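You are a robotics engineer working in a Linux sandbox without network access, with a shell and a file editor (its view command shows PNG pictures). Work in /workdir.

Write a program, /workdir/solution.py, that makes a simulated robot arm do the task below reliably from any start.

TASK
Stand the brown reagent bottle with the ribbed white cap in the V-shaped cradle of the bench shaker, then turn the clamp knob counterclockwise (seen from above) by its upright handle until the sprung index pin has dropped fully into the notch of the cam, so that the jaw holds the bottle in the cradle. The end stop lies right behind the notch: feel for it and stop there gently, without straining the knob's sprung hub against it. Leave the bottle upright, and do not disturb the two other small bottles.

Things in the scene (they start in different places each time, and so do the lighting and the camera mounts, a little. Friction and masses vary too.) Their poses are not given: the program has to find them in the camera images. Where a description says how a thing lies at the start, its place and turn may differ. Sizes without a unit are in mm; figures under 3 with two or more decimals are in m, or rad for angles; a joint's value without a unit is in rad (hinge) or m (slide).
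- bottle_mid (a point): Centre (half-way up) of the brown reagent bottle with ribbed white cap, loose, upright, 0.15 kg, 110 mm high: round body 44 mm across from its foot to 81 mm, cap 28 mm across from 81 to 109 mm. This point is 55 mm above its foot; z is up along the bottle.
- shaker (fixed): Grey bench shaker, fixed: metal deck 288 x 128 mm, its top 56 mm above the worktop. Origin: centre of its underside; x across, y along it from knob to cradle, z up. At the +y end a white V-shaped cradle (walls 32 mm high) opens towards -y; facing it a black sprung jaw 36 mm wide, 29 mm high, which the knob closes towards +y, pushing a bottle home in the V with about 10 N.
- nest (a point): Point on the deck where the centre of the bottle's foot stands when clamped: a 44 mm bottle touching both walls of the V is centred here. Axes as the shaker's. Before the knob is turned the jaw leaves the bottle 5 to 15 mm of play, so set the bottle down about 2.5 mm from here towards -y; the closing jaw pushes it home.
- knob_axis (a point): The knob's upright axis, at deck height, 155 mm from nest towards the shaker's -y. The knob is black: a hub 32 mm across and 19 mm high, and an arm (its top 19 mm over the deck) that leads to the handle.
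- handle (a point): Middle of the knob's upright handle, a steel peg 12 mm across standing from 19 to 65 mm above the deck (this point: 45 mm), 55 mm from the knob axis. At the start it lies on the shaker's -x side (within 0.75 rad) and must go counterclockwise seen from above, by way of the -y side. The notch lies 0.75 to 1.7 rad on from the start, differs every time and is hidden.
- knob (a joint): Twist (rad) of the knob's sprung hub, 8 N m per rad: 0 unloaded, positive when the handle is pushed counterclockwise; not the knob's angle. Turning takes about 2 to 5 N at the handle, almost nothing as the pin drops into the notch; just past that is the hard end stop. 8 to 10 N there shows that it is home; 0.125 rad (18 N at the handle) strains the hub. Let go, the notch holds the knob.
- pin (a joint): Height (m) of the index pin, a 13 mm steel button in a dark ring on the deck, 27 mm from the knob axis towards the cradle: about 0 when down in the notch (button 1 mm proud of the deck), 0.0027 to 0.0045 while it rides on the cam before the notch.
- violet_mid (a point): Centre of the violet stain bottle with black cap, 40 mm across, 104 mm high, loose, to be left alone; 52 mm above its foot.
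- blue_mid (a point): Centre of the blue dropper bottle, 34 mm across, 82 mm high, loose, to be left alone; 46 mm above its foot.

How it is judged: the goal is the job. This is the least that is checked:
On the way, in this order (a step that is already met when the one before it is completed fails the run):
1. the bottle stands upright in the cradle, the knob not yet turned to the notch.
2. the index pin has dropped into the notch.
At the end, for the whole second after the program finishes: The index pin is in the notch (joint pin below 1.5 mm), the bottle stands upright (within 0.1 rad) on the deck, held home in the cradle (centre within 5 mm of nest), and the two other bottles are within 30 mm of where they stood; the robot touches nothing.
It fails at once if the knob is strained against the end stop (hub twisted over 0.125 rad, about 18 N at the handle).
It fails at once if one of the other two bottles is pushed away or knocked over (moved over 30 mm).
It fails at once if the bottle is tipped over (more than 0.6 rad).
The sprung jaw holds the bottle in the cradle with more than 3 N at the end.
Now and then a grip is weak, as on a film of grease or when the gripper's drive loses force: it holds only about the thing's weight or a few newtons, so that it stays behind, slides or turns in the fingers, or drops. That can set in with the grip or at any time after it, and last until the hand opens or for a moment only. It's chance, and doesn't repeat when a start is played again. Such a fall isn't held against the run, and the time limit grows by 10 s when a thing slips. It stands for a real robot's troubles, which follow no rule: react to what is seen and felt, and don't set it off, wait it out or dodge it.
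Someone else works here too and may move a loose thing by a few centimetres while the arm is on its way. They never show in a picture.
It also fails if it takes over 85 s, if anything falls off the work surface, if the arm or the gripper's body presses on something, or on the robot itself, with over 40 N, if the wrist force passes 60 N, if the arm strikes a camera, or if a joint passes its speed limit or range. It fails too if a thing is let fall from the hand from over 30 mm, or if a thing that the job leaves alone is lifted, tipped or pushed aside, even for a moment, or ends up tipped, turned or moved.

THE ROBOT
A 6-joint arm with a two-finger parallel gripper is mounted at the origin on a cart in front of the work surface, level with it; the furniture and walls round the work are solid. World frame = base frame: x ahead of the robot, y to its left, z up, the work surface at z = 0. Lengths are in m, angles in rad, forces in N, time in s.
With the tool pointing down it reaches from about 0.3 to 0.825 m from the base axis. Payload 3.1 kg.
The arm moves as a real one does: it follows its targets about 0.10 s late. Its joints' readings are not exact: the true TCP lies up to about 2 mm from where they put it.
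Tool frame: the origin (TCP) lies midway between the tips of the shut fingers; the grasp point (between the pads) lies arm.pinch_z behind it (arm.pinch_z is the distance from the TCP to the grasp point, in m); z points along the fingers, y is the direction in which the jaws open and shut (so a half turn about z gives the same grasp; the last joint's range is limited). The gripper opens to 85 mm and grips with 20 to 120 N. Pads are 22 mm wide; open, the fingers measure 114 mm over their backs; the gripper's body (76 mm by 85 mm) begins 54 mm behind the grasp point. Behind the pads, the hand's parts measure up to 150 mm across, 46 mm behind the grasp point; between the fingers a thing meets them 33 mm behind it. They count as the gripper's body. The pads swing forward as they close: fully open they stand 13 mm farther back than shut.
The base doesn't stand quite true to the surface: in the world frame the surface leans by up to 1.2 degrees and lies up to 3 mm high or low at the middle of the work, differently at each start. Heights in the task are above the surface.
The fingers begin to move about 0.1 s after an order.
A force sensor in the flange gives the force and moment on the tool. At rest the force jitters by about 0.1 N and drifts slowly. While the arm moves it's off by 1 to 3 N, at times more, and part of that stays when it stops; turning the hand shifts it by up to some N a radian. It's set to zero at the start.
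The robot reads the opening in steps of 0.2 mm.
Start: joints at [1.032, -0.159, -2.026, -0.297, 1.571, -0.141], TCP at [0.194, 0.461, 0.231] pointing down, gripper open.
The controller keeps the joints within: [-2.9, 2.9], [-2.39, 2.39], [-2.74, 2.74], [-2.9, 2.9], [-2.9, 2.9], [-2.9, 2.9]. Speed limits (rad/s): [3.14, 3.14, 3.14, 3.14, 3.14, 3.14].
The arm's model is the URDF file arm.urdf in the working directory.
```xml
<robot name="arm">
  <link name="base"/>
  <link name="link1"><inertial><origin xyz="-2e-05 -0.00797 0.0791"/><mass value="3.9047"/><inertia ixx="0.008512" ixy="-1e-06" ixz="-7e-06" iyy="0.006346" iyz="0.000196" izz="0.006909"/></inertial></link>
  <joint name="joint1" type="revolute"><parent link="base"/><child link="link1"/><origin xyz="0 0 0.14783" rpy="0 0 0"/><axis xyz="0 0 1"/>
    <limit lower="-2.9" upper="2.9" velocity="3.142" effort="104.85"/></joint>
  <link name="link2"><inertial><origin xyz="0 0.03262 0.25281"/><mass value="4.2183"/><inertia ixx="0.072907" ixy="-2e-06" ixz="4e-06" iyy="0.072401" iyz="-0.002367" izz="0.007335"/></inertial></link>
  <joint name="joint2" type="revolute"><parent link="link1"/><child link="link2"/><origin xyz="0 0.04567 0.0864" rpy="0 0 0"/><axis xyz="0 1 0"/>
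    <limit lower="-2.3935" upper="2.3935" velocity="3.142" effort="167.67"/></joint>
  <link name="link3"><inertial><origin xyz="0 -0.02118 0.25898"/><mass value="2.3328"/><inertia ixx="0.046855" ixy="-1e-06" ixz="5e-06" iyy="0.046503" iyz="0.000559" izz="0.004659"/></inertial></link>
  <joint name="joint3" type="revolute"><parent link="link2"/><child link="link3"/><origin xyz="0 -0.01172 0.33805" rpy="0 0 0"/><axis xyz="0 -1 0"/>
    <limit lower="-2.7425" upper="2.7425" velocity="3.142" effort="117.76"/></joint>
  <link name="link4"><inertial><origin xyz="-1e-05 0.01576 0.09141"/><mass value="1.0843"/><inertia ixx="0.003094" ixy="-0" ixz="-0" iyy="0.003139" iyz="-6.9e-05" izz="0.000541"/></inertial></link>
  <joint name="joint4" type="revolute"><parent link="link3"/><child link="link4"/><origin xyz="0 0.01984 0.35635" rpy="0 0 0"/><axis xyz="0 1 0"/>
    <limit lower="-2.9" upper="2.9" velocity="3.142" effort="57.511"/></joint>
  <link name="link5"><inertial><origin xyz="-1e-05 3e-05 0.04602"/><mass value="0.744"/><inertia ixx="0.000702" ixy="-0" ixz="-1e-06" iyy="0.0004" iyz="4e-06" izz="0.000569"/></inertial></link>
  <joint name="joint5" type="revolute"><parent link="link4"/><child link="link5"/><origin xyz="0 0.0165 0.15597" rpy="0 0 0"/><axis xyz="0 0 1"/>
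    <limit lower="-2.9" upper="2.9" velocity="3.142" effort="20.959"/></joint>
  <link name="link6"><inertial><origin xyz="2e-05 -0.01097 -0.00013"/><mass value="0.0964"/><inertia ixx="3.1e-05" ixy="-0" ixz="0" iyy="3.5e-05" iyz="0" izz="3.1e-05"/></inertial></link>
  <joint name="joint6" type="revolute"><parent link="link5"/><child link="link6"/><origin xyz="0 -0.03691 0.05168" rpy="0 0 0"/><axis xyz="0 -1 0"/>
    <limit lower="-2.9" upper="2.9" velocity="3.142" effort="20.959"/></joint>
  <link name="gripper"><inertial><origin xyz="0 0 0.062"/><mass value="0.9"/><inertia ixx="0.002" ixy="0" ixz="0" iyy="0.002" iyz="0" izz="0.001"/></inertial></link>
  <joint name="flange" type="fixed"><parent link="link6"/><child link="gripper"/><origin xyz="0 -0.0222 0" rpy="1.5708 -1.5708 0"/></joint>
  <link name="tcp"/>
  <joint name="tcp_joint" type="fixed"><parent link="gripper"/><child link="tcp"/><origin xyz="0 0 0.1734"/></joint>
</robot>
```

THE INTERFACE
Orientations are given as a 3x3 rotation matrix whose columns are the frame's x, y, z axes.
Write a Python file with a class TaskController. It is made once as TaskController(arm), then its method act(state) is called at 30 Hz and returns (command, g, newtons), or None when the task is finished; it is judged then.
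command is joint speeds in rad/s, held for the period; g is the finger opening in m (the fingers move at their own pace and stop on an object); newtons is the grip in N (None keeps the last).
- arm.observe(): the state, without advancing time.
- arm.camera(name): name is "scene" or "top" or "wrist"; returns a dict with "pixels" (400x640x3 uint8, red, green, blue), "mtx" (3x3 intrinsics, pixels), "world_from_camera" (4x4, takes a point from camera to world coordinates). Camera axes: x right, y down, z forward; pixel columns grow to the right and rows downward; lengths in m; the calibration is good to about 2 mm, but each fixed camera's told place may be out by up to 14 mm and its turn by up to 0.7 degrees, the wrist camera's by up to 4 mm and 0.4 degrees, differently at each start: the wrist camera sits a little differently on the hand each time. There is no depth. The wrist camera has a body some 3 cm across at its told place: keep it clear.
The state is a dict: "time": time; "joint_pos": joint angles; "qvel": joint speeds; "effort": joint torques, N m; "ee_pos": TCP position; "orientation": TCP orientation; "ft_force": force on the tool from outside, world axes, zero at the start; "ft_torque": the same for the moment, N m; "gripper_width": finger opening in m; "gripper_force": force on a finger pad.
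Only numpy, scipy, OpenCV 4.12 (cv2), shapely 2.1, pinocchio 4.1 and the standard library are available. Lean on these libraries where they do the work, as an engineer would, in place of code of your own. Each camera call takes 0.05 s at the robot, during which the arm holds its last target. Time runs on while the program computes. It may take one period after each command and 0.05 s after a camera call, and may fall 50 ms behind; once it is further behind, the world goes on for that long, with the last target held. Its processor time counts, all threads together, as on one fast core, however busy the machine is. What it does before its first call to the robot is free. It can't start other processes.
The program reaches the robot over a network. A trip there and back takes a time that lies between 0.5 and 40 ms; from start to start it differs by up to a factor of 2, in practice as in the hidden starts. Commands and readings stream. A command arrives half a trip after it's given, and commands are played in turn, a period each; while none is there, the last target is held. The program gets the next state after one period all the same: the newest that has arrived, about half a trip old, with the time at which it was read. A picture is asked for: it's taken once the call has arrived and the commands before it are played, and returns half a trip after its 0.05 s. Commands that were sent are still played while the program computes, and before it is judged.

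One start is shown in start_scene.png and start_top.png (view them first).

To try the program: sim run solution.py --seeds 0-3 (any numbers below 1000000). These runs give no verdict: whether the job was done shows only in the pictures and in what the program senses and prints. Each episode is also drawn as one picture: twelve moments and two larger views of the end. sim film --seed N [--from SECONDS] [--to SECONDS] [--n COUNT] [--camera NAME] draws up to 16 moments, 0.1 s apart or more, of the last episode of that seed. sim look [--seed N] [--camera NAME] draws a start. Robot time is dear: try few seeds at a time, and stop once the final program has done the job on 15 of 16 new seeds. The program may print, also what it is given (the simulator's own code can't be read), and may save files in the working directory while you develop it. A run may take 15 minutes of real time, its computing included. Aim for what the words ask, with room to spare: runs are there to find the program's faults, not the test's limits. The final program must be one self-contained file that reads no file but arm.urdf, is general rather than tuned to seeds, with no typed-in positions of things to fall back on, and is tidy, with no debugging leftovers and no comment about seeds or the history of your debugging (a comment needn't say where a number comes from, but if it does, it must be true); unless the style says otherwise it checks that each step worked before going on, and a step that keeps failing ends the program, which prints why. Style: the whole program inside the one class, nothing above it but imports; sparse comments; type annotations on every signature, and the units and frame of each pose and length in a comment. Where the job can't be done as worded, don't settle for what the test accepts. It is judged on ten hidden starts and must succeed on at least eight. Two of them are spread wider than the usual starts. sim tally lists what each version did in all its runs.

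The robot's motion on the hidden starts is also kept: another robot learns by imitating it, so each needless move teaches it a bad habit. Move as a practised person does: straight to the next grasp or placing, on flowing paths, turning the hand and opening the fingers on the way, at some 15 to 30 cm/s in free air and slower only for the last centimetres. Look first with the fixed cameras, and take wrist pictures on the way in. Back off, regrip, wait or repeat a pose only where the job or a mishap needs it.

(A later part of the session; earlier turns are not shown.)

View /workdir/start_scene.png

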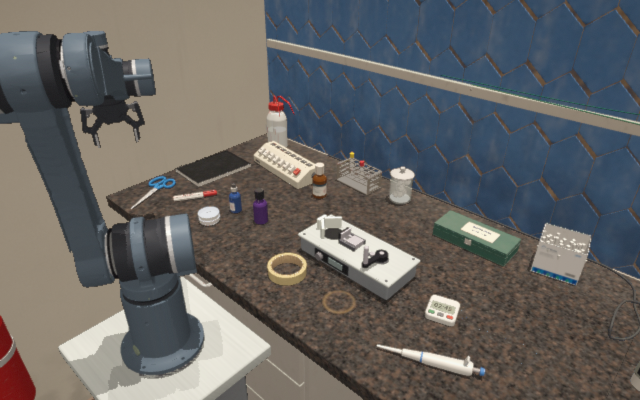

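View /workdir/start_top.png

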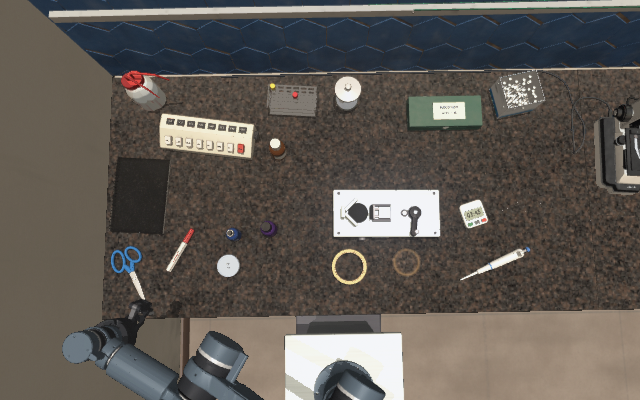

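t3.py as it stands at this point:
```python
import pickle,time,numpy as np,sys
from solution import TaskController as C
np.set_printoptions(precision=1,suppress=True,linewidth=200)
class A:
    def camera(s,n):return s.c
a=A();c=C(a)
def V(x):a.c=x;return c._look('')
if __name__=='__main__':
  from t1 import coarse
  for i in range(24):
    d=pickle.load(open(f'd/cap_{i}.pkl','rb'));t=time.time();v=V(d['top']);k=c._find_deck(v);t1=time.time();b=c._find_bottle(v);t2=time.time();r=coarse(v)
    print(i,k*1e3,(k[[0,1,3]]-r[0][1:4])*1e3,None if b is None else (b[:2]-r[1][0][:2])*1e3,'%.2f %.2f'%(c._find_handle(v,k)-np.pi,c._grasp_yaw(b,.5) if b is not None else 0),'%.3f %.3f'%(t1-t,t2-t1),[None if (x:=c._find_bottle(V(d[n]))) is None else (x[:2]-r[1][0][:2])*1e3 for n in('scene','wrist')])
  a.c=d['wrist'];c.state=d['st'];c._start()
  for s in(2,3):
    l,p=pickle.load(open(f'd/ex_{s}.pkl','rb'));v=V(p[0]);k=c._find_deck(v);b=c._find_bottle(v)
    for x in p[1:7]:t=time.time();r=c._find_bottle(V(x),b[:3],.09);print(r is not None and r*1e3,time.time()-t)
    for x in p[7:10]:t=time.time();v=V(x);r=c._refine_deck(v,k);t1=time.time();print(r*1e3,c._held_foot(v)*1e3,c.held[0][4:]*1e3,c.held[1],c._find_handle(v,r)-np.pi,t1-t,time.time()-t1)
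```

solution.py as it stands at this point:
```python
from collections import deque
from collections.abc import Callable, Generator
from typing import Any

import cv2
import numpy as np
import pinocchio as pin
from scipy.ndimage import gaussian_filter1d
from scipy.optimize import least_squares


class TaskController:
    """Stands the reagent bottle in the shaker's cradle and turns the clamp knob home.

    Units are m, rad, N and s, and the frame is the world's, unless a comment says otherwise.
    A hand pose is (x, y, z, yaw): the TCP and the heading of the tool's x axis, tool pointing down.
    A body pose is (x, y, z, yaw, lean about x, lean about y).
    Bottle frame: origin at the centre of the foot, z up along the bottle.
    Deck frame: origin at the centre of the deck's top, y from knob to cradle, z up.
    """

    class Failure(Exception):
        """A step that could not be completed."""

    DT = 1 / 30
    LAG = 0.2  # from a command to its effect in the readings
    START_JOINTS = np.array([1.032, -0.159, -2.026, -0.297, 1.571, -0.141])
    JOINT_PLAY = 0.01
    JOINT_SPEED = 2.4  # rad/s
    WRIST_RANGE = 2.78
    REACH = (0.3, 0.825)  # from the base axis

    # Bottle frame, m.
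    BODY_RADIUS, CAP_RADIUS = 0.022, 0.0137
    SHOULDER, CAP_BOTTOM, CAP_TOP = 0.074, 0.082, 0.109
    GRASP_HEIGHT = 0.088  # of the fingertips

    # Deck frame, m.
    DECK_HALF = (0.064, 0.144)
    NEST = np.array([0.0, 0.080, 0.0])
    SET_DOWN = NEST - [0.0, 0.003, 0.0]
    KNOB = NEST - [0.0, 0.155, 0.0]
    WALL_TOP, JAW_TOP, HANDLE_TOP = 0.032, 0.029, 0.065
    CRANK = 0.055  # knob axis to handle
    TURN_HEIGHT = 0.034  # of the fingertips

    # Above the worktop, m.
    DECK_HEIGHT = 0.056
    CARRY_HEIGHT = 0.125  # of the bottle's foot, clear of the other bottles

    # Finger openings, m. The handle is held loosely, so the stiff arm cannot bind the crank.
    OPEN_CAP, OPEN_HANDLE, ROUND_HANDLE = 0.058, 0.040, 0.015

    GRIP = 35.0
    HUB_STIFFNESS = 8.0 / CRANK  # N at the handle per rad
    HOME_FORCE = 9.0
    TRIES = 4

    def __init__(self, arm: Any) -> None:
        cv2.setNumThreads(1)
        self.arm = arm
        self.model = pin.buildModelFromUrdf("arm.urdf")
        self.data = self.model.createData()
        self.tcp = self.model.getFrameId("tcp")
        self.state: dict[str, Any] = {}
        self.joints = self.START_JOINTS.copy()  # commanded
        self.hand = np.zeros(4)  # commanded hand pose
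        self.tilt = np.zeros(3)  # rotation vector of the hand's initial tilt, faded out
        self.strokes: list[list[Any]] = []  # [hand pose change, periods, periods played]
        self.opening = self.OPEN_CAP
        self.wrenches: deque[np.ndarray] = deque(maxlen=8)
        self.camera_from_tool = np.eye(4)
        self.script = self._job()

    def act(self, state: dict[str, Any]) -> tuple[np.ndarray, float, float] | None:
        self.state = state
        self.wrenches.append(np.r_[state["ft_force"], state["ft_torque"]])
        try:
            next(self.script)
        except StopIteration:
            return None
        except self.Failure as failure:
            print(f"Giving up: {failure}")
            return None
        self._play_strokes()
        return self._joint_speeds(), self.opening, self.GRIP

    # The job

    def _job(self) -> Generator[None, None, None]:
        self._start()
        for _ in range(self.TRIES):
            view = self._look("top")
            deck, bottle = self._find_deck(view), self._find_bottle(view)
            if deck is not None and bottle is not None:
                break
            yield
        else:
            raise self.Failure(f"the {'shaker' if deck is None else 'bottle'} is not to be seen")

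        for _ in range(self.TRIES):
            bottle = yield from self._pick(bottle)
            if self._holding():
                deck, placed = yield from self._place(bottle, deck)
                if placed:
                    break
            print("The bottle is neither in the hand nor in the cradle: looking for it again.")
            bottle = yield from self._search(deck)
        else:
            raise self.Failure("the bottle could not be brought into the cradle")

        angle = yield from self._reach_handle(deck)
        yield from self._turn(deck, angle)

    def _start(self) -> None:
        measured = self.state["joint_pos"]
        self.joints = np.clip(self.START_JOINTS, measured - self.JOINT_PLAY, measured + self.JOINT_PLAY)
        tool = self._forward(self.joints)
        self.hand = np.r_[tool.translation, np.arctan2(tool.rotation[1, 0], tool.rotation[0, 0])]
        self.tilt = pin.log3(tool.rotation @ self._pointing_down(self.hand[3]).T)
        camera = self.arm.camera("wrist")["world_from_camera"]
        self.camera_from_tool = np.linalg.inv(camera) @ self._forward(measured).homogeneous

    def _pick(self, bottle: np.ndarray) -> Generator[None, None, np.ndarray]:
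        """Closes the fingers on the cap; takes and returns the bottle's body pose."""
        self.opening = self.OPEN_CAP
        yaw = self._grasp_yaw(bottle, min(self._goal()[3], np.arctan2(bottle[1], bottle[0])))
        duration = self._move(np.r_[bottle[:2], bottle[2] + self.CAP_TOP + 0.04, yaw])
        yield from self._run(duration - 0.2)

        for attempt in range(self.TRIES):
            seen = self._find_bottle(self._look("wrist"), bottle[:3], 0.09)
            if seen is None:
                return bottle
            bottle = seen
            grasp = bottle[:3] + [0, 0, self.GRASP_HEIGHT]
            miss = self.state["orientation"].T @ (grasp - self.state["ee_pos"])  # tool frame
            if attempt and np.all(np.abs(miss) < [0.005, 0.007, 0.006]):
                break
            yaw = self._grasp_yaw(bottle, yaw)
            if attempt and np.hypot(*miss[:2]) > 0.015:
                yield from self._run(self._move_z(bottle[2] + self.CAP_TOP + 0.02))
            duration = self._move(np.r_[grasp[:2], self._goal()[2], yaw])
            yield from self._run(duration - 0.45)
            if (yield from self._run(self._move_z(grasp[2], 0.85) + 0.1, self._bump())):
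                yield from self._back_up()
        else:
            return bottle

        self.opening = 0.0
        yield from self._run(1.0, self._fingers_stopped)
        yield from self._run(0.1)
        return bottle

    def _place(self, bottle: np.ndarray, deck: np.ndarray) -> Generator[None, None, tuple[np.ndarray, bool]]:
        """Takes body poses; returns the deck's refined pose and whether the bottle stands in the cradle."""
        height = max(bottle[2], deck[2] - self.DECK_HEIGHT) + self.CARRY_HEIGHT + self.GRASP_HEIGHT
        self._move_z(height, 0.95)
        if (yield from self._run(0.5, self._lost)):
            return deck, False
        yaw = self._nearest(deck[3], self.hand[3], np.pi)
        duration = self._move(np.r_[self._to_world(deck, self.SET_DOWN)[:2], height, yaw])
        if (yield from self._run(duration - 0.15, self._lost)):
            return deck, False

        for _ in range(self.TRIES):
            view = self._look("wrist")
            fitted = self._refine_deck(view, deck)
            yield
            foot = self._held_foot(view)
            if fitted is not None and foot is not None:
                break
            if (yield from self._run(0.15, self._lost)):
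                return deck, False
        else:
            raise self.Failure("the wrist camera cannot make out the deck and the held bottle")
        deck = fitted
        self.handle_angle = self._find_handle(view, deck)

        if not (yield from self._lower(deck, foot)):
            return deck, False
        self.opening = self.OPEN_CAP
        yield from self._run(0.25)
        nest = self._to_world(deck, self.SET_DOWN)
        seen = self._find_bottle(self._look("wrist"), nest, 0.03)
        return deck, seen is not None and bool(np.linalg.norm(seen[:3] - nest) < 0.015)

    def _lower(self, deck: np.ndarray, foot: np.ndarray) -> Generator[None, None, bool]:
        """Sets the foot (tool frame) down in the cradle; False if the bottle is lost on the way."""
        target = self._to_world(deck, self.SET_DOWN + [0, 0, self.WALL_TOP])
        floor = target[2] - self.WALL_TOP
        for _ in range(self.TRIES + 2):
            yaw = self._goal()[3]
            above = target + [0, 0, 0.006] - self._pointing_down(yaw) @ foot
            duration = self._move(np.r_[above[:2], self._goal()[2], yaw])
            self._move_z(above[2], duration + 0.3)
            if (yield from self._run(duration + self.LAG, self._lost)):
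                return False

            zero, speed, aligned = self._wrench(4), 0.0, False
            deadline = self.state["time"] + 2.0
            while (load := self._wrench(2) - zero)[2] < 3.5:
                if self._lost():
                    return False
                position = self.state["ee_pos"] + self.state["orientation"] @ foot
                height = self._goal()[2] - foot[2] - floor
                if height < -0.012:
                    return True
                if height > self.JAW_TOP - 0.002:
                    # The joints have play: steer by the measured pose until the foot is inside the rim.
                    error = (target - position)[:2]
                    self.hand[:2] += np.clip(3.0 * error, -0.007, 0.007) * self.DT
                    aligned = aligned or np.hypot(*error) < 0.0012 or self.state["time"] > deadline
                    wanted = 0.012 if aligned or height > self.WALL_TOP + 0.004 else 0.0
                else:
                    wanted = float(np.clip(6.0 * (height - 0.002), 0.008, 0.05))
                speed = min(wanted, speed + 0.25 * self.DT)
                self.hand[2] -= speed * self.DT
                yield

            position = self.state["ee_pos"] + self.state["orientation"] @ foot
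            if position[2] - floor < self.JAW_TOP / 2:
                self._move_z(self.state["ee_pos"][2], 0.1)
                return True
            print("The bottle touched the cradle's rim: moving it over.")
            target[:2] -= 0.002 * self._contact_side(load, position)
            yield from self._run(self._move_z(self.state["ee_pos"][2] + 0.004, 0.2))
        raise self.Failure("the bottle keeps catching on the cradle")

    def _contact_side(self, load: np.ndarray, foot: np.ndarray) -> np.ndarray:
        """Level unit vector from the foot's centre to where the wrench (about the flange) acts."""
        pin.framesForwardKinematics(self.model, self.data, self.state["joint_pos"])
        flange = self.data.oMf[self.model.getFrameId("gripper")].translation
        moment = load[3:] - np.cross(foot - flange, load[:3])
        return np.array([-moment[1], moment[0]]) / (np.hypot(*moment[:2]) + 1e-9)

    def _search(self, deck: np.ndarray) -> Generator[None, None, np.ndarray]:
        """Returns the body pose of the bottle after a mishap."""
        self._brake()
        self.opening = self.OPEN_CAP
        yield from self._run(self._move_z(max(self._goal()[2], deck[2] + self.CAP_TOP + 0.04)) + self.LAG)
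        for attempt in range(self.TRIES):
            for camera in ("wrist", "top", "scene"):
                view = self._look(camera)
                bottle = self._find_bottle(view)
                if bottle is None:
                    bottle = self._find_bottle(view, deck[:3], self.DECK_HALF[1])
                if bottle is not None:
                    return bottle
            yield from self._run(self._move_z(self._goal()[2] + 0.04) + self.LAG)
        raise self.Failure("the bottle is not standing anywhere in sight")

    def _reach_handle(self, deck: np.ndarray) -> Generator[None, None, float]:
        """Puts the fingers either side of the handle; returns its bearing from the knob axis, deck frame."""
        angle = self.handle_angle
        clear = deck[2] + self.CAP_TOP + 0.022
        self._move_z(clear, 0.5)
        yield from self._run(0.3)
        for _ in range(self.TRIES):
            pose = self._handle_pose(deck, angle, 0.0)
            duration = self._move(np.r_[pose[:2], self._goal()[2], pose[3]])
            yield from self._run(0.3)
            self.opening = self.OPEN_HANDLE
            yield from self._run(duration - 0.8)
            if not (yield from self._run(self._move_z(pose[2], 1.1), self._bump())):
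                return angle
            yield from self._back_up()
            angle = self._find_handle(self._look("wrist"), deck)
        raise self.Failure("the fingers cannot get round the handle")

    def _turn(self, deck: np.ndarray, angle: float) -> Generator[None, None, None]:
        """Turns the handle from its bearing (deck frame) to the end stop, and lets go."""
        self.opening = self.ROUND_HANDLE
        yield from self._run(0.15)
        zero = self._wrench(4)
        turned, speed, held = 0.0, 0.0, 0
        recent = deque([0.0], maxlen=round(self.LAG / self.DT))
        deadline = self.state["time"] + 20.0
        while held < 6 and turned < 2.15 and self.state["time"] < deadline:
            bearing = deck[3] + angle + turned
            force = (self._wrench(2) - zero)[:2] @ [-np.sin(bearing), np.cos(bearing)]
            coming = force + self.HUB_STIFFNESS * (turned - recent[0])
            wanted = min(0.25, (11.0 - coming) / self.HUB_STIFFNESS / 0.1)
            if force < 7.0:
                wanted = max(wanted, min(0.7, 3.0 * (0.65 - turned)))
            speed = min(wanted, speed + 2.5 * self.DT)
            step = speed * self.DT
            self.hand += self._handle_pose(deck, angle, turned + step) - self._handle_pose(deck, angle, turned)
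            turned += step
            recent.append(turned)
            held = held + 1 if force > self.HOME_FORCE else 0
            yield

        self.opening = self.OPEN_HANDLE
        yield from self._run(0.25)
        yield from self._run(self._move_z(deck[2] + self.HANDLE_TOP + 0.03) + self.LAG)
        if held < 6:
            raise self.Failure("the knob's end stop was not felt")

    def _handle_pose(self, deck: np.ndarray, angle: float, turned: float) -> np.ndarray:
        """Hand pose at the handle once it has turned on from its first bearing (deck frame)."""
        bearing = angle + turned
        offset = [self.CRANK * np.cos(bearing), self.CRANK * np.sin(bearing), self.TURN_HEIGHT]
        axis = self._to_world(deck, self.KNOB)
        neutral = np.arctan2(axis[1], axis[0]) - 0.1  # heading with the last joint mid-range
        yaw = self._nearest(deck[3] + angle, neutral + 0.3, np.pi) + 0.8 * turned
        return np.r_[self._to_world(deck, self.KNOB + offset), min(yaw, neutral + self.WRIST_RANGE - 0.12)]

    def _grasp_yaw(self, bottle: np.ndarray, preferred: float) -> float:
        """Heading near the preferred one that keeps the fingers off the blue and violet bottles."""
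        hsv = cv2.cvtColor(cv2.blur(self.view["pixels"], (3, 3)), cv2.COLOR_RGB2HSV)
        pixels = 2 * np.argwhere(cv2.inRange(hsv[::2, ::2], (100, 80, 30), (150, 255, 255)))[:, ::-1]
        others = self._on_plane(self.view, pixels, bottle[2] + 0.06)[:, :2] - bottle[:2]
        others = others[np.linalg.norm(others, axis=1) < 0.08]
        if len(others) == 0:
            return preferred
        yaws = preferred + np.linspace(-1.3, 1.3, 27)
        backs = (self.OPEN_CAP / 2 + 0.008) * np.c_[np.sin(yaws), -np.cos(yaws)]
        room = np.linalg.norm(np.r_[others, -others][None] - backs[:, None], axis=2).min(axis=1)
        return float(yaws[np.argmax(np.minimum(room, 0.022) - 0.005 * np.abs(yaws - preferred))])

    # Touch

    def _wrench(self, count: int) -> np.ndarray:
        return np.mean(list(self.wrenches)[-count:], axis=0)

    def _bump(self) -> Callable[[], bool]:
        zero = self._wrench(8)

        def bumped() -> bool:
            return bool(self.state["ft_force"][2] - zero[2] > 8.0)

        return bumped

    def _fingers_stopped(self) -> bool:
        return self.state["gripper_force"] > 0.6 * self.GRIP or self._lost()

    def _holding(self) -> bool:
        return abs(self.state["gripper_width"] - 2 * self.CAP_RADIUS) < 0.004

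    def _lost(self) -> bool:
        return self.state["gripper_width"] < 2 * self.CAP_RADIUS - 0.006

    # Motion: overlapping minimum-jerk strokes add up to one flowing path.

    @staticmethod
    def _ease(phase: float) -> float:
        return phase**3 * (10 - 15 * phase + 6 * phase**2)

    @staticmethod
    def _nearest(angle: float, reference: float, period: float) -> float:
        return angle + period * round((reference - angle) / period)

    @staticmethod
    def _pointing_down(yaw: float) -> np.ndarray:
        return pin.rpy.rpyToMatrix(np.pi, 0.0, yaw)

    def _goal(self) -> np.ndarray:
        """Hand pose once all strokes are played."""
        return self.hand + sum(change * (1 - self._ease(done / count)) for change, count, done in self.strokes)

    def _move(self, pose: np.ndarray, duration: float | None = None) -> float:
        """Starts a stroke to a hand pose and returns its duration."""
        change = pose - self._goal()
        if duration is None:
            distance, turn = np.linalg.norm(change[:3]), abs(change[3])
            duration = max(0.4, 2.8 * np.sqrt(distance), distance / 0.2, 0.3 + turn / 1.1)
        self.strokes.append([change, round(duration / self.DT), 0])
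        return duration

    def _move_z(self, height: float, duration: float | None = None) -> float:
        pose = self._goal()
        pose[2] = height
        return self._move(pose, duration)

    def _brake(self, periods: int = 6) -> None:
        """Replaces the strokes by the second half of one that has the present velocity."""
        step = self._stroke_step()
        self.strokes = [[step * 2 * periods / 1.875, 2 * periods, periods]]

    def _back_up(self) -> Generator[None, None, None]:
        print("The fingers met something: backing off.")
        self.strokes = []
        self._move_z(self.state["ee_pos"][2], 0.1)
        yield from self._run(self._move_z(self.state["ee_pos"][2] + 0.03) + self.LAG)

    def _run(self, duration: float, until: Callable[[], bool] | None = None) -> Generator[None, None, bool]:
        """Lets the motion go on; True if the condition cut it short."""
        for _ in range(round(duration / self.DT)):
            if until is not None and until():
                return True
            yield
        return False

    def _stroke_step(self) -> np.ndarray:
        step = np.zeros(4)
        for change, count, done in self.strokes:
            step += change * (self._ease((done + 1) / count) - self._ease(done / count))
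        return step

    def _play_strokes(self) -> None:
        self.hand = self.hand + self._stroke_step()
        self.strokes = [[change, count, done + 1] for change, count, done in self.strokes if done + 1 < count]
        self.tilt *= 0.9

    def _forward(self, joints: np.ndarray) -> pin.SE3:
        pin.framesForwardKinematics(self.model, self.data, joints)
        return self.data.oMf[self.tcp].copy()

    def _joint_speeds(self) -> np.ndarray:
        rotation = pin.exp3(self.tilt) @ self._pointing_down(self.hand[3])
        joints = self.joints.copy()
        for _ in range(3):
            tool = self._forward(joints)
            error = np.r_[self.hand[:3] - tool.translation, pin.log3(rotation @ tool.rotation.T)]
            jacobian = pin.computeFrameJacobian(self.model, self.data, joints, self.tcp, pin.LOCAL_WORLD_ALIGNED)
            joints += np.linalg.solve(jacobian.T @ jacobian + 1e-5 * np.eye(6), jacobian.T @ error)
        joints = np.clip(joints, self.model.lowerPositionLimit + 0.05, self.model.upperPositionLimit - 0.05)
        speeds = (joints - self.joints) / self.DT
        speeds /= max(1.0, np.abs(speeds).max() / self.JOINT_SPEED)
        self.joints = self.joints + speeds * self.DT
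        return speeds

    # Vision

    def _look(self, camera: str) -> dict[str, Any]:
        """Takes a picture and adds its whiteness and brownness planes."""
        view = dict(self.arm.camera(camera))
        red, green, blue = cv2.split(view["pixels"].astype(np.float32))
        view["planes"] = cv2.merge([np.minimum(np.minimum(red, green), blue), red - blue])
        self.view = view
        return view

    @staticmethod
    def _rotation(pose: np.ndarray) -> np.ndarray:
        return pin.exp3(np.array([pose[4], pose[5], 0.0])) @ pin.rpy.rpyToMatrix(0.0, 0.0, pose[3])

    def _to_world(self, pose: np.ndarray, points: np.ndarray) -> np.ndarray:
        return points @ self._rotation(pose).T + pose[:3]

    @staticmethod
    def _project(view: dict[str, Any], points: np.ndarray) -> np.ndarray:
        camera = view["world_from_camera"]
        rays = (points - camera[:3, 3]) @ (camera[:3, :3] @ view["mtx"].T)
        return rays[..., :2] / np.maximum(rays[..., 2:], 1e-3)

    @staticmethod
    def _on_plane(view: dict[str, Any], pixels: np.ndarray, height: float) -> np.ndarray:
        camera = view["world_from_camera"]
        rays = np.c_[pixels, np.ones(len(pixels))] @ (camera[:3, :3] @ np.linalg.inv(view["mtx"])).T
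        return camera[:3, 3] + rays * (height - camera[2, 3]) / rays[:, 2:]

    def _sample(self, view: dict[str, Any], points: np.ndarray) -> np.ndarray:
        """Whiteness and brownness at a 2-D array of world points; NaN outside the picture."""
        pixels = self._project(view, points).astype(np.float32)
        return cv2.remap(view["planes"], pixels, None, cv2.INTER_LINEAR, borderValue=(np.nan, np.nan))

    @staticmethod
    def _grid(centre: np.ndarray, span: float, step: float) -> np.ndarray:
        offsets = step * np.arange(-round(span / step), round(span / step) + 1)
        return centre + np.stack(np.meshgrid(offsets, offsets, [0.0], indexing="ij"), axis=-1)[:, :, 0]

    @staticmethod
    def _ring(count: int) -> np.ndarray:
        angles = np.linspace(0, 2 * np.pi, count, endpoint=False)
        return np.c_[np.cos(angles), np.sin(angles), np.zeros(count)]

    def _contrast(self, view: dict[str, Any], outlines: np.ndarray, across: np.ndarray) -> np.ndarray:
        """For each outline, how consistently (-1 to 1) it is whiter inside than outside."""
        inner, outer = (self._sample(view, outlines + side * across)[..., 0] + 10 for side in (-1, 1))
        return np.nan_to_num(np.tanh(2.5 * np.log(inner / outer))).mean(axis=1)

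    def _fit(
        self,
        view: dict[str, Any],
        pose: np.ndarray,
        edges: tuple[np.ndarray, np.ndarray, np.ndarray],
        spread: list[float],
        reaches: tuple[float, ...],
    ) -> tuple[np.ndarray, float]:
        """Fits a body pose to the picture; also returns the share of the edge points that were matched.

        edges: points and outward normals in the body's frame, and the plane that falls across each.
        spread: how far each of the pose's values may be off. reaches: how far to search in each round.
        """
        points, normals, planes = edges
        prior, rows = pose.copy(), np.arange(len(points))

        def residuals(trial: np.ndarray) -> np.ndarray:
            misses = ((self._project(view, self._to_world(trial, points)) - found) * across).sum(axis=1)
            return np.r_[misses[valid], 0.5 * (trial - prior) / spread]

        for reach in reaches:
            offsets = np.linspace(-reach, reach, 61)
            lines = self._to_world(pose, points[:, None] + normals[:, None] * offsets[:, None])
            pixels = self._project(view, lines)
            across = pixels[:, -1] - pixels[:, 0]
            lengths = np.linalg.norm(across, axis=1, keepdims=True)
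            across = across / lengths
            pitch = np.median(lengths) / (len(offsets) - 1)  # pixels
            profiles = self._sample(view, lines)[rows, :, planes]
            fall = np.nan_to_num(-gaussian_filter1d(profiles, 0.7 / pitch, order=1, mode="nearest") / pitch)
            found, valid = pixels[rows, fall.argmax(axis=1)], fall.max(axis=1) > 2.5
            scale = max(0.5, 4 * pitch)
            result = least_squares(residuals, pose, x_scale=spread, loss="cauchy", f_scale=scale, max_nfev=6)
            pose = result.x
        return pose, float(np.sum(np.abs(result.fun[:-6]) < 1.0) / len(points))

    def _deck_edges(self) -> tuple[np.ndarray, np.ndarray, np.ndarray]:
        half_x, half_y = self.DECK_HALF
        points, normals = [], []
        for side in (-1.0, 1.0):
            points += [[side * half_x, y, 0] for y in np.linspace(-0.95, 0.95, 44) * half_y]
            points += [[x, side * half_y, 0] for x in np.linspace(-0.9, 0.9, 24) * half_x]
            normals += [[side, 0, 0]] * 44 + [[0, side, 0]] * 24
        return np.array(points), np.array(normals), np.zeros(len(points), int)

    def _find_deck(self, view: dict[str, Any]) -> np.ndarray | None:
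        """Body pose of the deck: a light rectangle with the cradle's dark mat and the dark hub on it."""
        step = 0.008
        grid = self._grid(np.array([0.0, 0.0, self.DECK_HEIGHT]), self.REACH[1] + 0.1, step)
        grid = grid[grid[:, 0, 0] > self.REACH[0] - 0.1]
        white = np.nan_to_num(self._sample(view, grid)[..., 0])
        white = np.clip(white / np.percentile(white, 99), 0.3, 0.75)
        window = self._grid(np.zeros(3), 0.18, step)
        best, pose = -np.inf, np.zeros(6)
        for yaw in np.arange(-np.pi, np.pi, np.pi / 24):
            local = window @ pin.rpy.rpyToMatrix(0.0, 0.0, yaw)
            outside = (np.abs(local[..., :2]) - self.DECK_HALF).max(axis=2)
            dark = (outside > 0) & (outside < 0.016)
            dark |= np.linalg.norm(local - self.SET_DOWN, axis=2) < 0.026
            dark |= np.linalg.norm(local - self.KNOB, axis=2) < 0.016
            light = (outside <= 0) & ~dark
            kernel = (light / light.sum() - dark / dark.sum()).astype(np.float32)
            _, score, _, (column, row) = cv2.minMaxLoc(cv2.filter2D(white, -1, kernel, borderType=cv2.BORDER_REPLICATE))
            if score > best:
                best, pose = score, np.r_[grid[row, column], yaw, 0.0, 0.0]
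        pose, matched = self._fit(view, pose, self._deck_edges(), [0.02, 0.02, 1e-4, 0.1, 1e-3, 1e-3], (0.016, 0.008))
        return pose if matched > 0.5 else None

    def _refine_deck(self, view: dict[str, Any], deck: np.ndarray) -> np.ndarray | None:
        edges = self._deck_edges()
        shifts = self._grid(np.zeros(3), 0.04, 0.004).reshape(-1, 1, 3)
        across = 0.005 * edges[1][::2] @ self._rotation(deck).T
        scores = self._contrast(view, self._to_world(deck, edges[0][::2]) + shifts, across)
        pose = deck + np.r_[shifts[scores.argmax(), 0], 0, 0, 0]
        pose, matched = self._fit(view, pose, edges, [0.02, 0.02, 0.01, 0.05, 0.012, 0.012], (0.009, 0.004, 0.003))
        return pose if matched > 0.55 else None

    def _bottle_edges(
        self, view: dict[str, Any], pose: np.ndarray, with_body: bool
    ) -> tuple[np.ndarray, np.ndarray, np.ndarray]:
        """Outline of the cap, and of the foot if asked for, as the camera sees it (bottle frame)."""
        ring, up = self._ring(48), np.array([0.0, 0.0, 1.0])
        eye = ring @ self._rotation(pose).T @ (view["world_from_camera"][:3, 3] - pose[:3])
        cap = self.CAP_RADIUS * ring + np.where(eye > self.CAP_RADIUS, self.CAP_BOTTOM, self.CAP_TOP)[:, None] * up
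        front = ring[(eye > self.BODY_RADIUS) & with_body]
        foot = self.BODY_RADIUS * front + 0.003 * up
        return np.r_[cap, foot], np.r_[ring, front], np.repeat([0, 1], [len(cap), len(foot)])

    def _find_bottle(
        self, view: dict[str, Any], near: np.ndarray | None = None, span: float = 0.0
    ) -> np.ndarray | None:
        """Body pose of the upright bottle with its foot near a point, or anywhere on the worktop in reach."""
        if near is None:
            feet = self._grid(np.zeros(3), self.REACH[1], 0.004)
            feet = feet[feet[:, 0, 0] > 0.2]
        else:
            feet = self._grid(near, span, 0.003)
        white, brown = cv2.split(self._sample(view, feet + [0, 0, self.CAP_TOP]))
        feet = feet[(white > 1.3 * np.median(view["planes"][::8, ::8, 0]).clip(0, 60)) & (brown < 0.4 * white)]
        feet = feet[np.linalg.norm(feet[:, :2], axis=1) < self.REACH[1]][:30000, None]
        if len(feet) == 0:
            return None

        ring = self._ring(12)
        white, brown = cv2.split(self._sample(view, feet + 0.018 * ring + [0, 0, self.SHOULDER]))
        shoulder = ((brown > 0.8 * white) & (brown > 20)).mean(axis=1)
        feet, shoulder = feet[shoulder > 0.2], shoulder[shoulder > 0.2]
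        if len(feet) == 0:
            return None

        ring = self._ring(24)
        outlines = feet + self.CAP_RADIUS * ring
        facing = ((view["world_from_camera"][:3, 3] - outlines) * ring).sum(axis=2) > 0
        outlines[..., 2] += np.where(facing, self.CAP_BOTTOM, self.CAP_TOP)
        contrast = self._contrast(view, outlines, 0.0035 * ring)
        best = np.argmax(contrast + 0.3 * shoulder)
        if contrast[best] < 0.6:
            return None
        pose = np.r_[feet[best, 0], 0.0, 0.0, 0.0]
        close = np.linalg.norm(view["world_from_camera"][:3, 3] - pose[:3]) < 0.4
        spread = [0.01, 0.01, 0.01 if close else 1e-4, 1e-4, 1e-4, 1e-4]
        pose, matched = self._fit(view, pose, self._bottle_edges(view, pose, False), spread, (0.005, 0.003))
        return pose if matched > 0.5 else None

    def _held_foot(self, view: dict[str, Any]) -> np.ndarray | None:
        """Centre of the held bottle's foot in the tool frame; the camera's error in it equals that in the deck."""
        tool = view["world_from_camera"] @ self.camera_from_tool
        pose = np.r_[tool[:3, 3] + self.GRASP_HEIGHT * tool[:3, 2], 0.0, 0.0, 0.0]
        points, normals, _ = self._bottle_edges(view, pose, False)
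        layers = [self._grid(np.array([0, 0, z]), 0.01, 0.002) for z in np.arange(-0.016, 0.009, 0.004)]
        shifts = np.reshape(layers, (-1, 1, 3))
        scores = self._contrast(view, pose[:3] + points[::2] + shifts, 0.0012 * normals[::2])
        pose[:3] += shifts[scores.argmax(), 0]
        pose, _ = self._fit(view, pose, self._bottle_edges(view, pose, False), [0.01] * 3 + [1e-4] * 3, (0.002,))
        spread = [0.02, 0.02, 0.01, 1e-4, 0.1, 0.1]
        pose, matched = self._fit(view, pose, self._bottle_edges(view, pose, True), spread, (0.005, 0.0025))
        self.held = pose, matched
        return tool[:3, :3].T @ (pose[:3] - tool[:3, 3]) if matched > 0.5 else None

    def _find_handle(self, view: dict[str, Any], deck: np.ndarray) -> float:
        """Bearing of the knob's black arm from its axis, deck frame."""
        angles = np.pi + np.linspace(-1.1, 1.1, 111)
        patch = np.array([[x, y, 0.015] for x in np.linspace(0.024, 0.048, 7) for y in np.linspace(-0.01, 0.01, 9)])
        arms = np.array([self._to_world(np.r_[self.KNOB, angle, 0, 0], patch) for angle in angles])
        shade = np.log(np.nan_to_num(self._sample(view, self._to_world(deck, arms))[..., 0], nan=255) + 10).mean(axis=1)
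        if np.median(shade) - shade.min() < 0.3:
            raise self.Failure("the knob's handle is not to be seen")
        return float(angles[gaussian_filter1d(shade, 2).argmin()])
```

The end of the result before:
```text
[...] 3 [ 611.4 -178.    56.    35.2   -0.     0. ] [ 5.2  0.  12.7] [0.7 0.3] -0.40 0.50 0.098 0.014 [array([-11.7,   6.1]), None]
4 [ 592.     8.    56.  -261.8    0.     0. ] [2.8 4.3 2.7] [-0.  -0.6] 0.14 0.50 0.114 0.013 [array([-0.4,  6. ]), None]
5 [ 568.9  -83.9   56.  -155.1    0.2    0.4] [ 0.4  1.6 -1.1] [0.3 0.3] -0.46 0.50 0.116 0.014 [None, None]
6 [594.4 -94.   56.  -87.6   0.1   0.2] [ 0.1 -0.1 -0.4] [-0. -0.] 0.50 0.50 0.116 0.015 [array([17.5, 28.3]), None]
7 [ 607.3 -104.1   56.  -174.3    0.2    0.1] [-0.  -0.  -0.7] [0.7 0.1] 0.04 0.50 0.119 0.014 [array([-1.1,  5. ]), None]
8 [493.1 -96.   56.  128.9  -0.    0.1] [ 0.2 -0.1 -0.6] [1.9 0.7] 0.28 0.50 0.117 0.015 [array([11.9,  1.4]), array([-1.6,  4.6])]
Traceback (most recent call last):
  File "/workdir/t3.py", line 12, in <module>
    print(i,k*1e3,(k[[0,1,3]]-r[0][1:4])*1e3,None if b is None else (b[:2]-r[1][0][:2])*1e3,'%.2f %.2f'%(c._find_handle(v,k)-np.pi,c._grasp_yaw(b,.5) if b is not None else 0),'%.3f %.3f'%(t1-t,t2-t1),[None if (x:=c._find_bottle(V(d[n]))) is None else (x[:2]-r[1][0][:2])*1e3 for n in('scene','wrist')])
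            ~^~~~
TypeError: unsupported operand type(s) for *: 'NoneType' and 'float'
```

```bash
cd /workdir; cat > ed.py <<'E'
def rep(a,b,f='solution.py'):
    s=open(f).read();assert s.count(a)==1,(s.count(a),a);open(f,'w').write(s.replace(a,b))
def span(a,b,new,f='solution.py'):
    s=open(f).read();i=s.index(a);j=s.index(b,i);open(f,'w').write(s[:i]+new+s[j:])
E
python3 - <<'E'
from ed import *
rep("import least_squares","import approx_fprime")
span("            scale = max(0.5, 4 * pitch)","    def _deck_edges",'''            first, jacobian = residuals(pose), approx_fprime(pose, residuals, 1e-6)
            misses = first[:-6]
            for scale in np.geomspace(15 * pitch, max(0.5, 3 * pitch), 6):
                weights = np.r_[1 / np.hypot(1, misses / scale), np.ones(6)]
                step = np.linalg.lstsq(jacobian * weights[:, None], -first * weights, rcond=None)[0]
                misses = (first + jacobian @ step)[:-6]
            pose = pose + step
        return pose, float(np.sum(np.abs(misses) < 1.0) / len(points))

''')
span("    def _find_deck","    def _refine_deck",'''    def _deck_kernel(self, yaw: float) -> np.ndarray:
        """The deck from above: a light rectangle on a dark ground, with the cradle's mat and the hub dark on it."""
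        local = self._grid(np.zeros(3), 0.18, self.MAP_STEP) @ pin.rpy.rpyToMatrix(0.0, 0.0, yaw)
        outside = (np.abs(local[..., :2]) - self.DECK_HALF).max(axis=2)
        ground = (outside > 0) & (outside < 0.016)
        spots = np.linalg.norm(local - self.SET_DOWN, axis=2) < 0.024
        spots |= np.linalg.norm(local - self.KNOB, axis=2) < 0.016
        light = (outside <= 0) & ~spots
        return (2 * light / light.sum() - ground / ground.sum() - spots / spots.sum()).astype(np.float32)

    def _find_deck(self, view: dict[str, Any]) -> np.ndarray | None:
        """Body pose of the deck, anywhere in reach."""
        grid = self._grid(np.array([0.0, 0.0, self.DECK_HEIGHT]), self.REACH[1] + 0.1, self.MAP_STEP)
        grid = grid[grid[:, 0, 0] > self.REACH[0] - 0.1]
        white = np.nan_to_num(self._sample(view, grid)[..., 0])
        white = np.clip(white / np.percentile(white, 99), 0.3, 0.75)
        best, pose = -np.inf, np.zeros(6)
        for yaw, kernel in self.deck_kernels.items():
            scores = cv2.filter2D(white, -1, kernel, borderType=cv2.BORDER_REPLICATE)
            _, score, _, (column, row) = cv2.minMaxLoc(scores)
            if score > best:
                best, pose = score, np.r_[grid[row, column], yaw, 0.0, 0.0]
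        pose, matched = self._fit(view, pose, self._deck_edges(), [0.02, 0.02, 1e-4, 0.1, 1e-3, 1e-3], (0.016, 0.008))
        return pose if matched > 0.5 else None

''')
rep("        self.script =","        self.deck_kernels = {yaw: self._deck_kernel(yaw) for yaw in np.arange(-np.pi, np.pi, np.pi / 24)}\n        self.script =")
rep("    TRIES = 4\n","    TRIES = 4\n    MAP_STEP = 0.008  # m per cell in the search for the deck\n")
E
python3 t3.py
```

```text
0 [ 629.7  -79.3   56.  -302.7    0.1    0.1] [ 4.5 -1.4 -0.6] [1.4 1. ] 0.58 0.50 0.135 0.022 [array([ 9.5, 13.6]), array([-6.6, -4.3])]
1 [625.2  21.3  56.  218.    0.1   0.4] [ 0.1 -0.1 -2. ] [0.4 0. ] -0.26 0.50 0.125 0.017 [array([ 16.5, -13.2]), None]
2 [ 504.8  -53.9   56.  -254.9    0.     0. ] [ 3.6 -1.2 -2.2] [0.2 0.4] 0.34 0.50 0.098 0.011 [array([-10.7,  15.7]), None]
3 [ 610.6 -178.    56.    22.1    0.1   -0. ] [ 4.4  0.  -0.4] [0.7 0.3] -0.40 0.50 0.130 0.017 [array([-11.7,   6.1]), None]
4 [ 589.3    3.6   56.  -266.     0.1    0.3] [ 0.1 -0.  -1.5] [-0.  -0.6] 0.02 0.50 0.101 0.012 [array([-0.4,  6. ]), None]
5 [ 568.7  -85.2   56.  -155.8    0.2    0.4] [ 0.2  0.2 -1.8] [0.3 0.3] -0.50 0.50 0.106 0.010 [None, None]
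6 [594.4 -94.   56.  -87.7   0.1   0.2] [ 0.1 -0.1 -0.4] [-0. -0.] 0.50 0.50 0.117 0.018 [array([17.5, 28.3]), None]
7 [ 607.3 -104.1   56.  -174.2    0.2    0.1] [-0.  -0.1 -0.6] [0.8 0.2] 0.04 0.50 0.094 0.009 [array([-1.1,  5. ]), None]
8 [493.1 -96.   56.  129.   -0.    0.1] [ 0.2 -0.1 -0.4] [2.  0.7] 0.28 0.50 0.109 0.008 [array([11.9,  1.4]), array([-1.6,  4.7])]
9 [619.7  56.7  56.  123.3  -0.    0.4] [ 0.1 -0.   0.1] [-0.6  0.1] 0.40 0.50 0.095 0.009 [array([-11.7,  19.3]), None]
10 [ 620.2  -90.    56.  -225.3    0.2    0.3] [ 1.6 -0.3  1. ] [0. 1.] -0.26 0.50 0.096 0.011 [array([26.9, 26.1]), array([-3.8, -4.6])]
11 [ 618.3 -123.2   56.  -281.5    0.2    0.3] [ 0.1 -0.3 -1.9] [-0.1  0.4] 0.02 0.30 0.094 0.012 [array([-12.3, -19.1]), None]
12 [ 481.7  -50.7   56.  -209.4    0.1    0.1] [ 4.3 -0.9 -0.7] [0.2 0. ] -0.30 0.50 0.094 0.012 [array([ -6.8, -23. ]), array([-3.6, -5.6])]
13 [ 539.    10.    56.  -160.7    0.     0.1] [ 0.3 -0.1 -1. ] [ 0.4 -0.1] -0.12 0.50 0.094 0.011 [array([-8.8, -3.4]), None]
14 [ 572.1 -139.1   56.   182.2   -0.     0. ] [ 4.1  0.8 -2.7] [1.4 0.4] 0.12 0.50 0.092 0.013 [array([ 6.3, 10. ]), None]
15 [ 520.   -40.6   56.  -275.7    0.1    0.2] [0.  0.2 0.4] [1.5 0.5] -0.18 0.50 0.094 0.010 [None, None]
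16 [ 654.6   46.    56.  -106.4   -0.     0.2] [ 0.1 -0.1 -0.6] [-0.1  0.1] -0.20 0.50 0.098 0.009 [array([15.5, 15.7]), array([8.3, 8.5])]
17 [ 579.1    0.    56.  -104.     0.     0.3] [-0.   0.1 -1.2] [-0.1  0.2] -0.30 0.50 0.093 0.009 [array([23.8, 18.6]), None]
18 [ 620.1  -97.9   56.  -259.1    0.2    0.4] [ 1.7 -0.2 -0. ] [0.3 0.3] 0.46 0.50 0.111 0.011 [None, None]
19 [ 584.8  -81.6   56.  -264.9    0.1    0.3] [-0.   0.1 -1.1] [2.1 1.7] -0.06 0.50 0.097 0.011 [array([-31.5, -13.5]), None]
20 [ 524.8 -109.8   56.    -5.5   -0.3   -0.1] [5.  0.7 4.9] [2.4 1.8] -0.48 0.50 0.093 0.012 [array([-75.8, -76.8]), None]
21 [ 627.3  -33.1   56.  -253.3   -0.     0.1] [ 0.1  0.2 -1. ] [0.1 1.2] 0.34 0.50 0.100 0.015 [array([10.6, 17.5]), array([ -8.6, -16.1])]
22 [ 536.8 -154.3   56.    53.5    0.     0.1] [ 4.3  0.2 -1.6] [0.4 1.4] 0.26 0.50 0.092 0.010 [array([-19.2, -10.7]), array([0.3, 8.5])]
23 [ 641.2 -120.7   56.  -247.9   -0.1   -0.1] [ 1.7 -0.3 -1.2] [ 0.1 -0.1] 0.42 0.50 0.100 0.013 [array([ 1.8, 20.5]), None]
[494.9 259.2   5.1   0.   -0.    0. ] 0.0036458969116210938
[512.3 249.7   4.6   0.    0.    0. ] 0.0033922195434570312
[511.5 249.5   2.4   0.    0.    0. ] 0.0034186840057373047
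[511.4 249.5   2.2   0.    0.    0. ] 0.003390789031982422
[510.7 249.1   0.4   0.    0.    0. ] 0.0036334991455078125
[511.3 248.2   0.9   0.    0.    0. ] 0.003656148910522461
[ 491.3  -58.6   51.1 -251.8    7.1    0. ] [-4.3 -1.9 91.2] [23.2 -2.3] 0.9558823529411765 0.21999999999999975 0.00725245475769043 0.006533622741699219
[ 491.5  -58.    51.3 -250.4   11.6   -0.6] [-4.8 -1.1 91. ] [14.  -0.1] 0.9264705882352942 0.2400000000000002 0.007252216339111328 0.006474018096923828
[ 491.6  -57.2   51.  -248.2    7.4    2.2] [-4.4 -0.9 91. ] [11.9 -5. ] 0.9411764705882353 0.31999999999999984 0.007065296173095703 0.006430864334106445
[503.  255.7   3.7  -0.    0.   -0. ] 0.0057392120361328125
[504.7 254.1   3.6   0.   -0.    0. ] 0.005345582962036133
[505.1 253.3   3.5   0.    0.   -0. ] 0.005352020263671875
[505.4 253.4   4.1   0.    0.   -0. ] 0.005252838134765625
[504.5 253.4   0.1   0.    0.    0. ] 0.005530357360839844
[504.2 254.3   0.3   0.    0.    0. ] 0.005413532257080078
[ 610.6 -166.4   51.    22.6    6.4   -2.1] [-4.3  0.2 89.2] [ 8.2 -5.2] 0.9705882352941176 -0.41999999999999993 0.008467912673950195 0.007171630859375
[ 610.4 -166.1   52.    22.8    5.4  -15.4] [-4.5  0.6 89. ] [-4.4 -4.9] 0.8823529411764706 -0.45999999999999996 0.008120298385620117 0.007182598114013672
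[ 610.5 -166.3   52.6   22.3   10.3  -15.9] [-4.1 -0.5 89.2] [  6.1 -10.6] 0.9705882352941176 -0.45999999999999996 0.008242607116699219 0.006838321685791016
```

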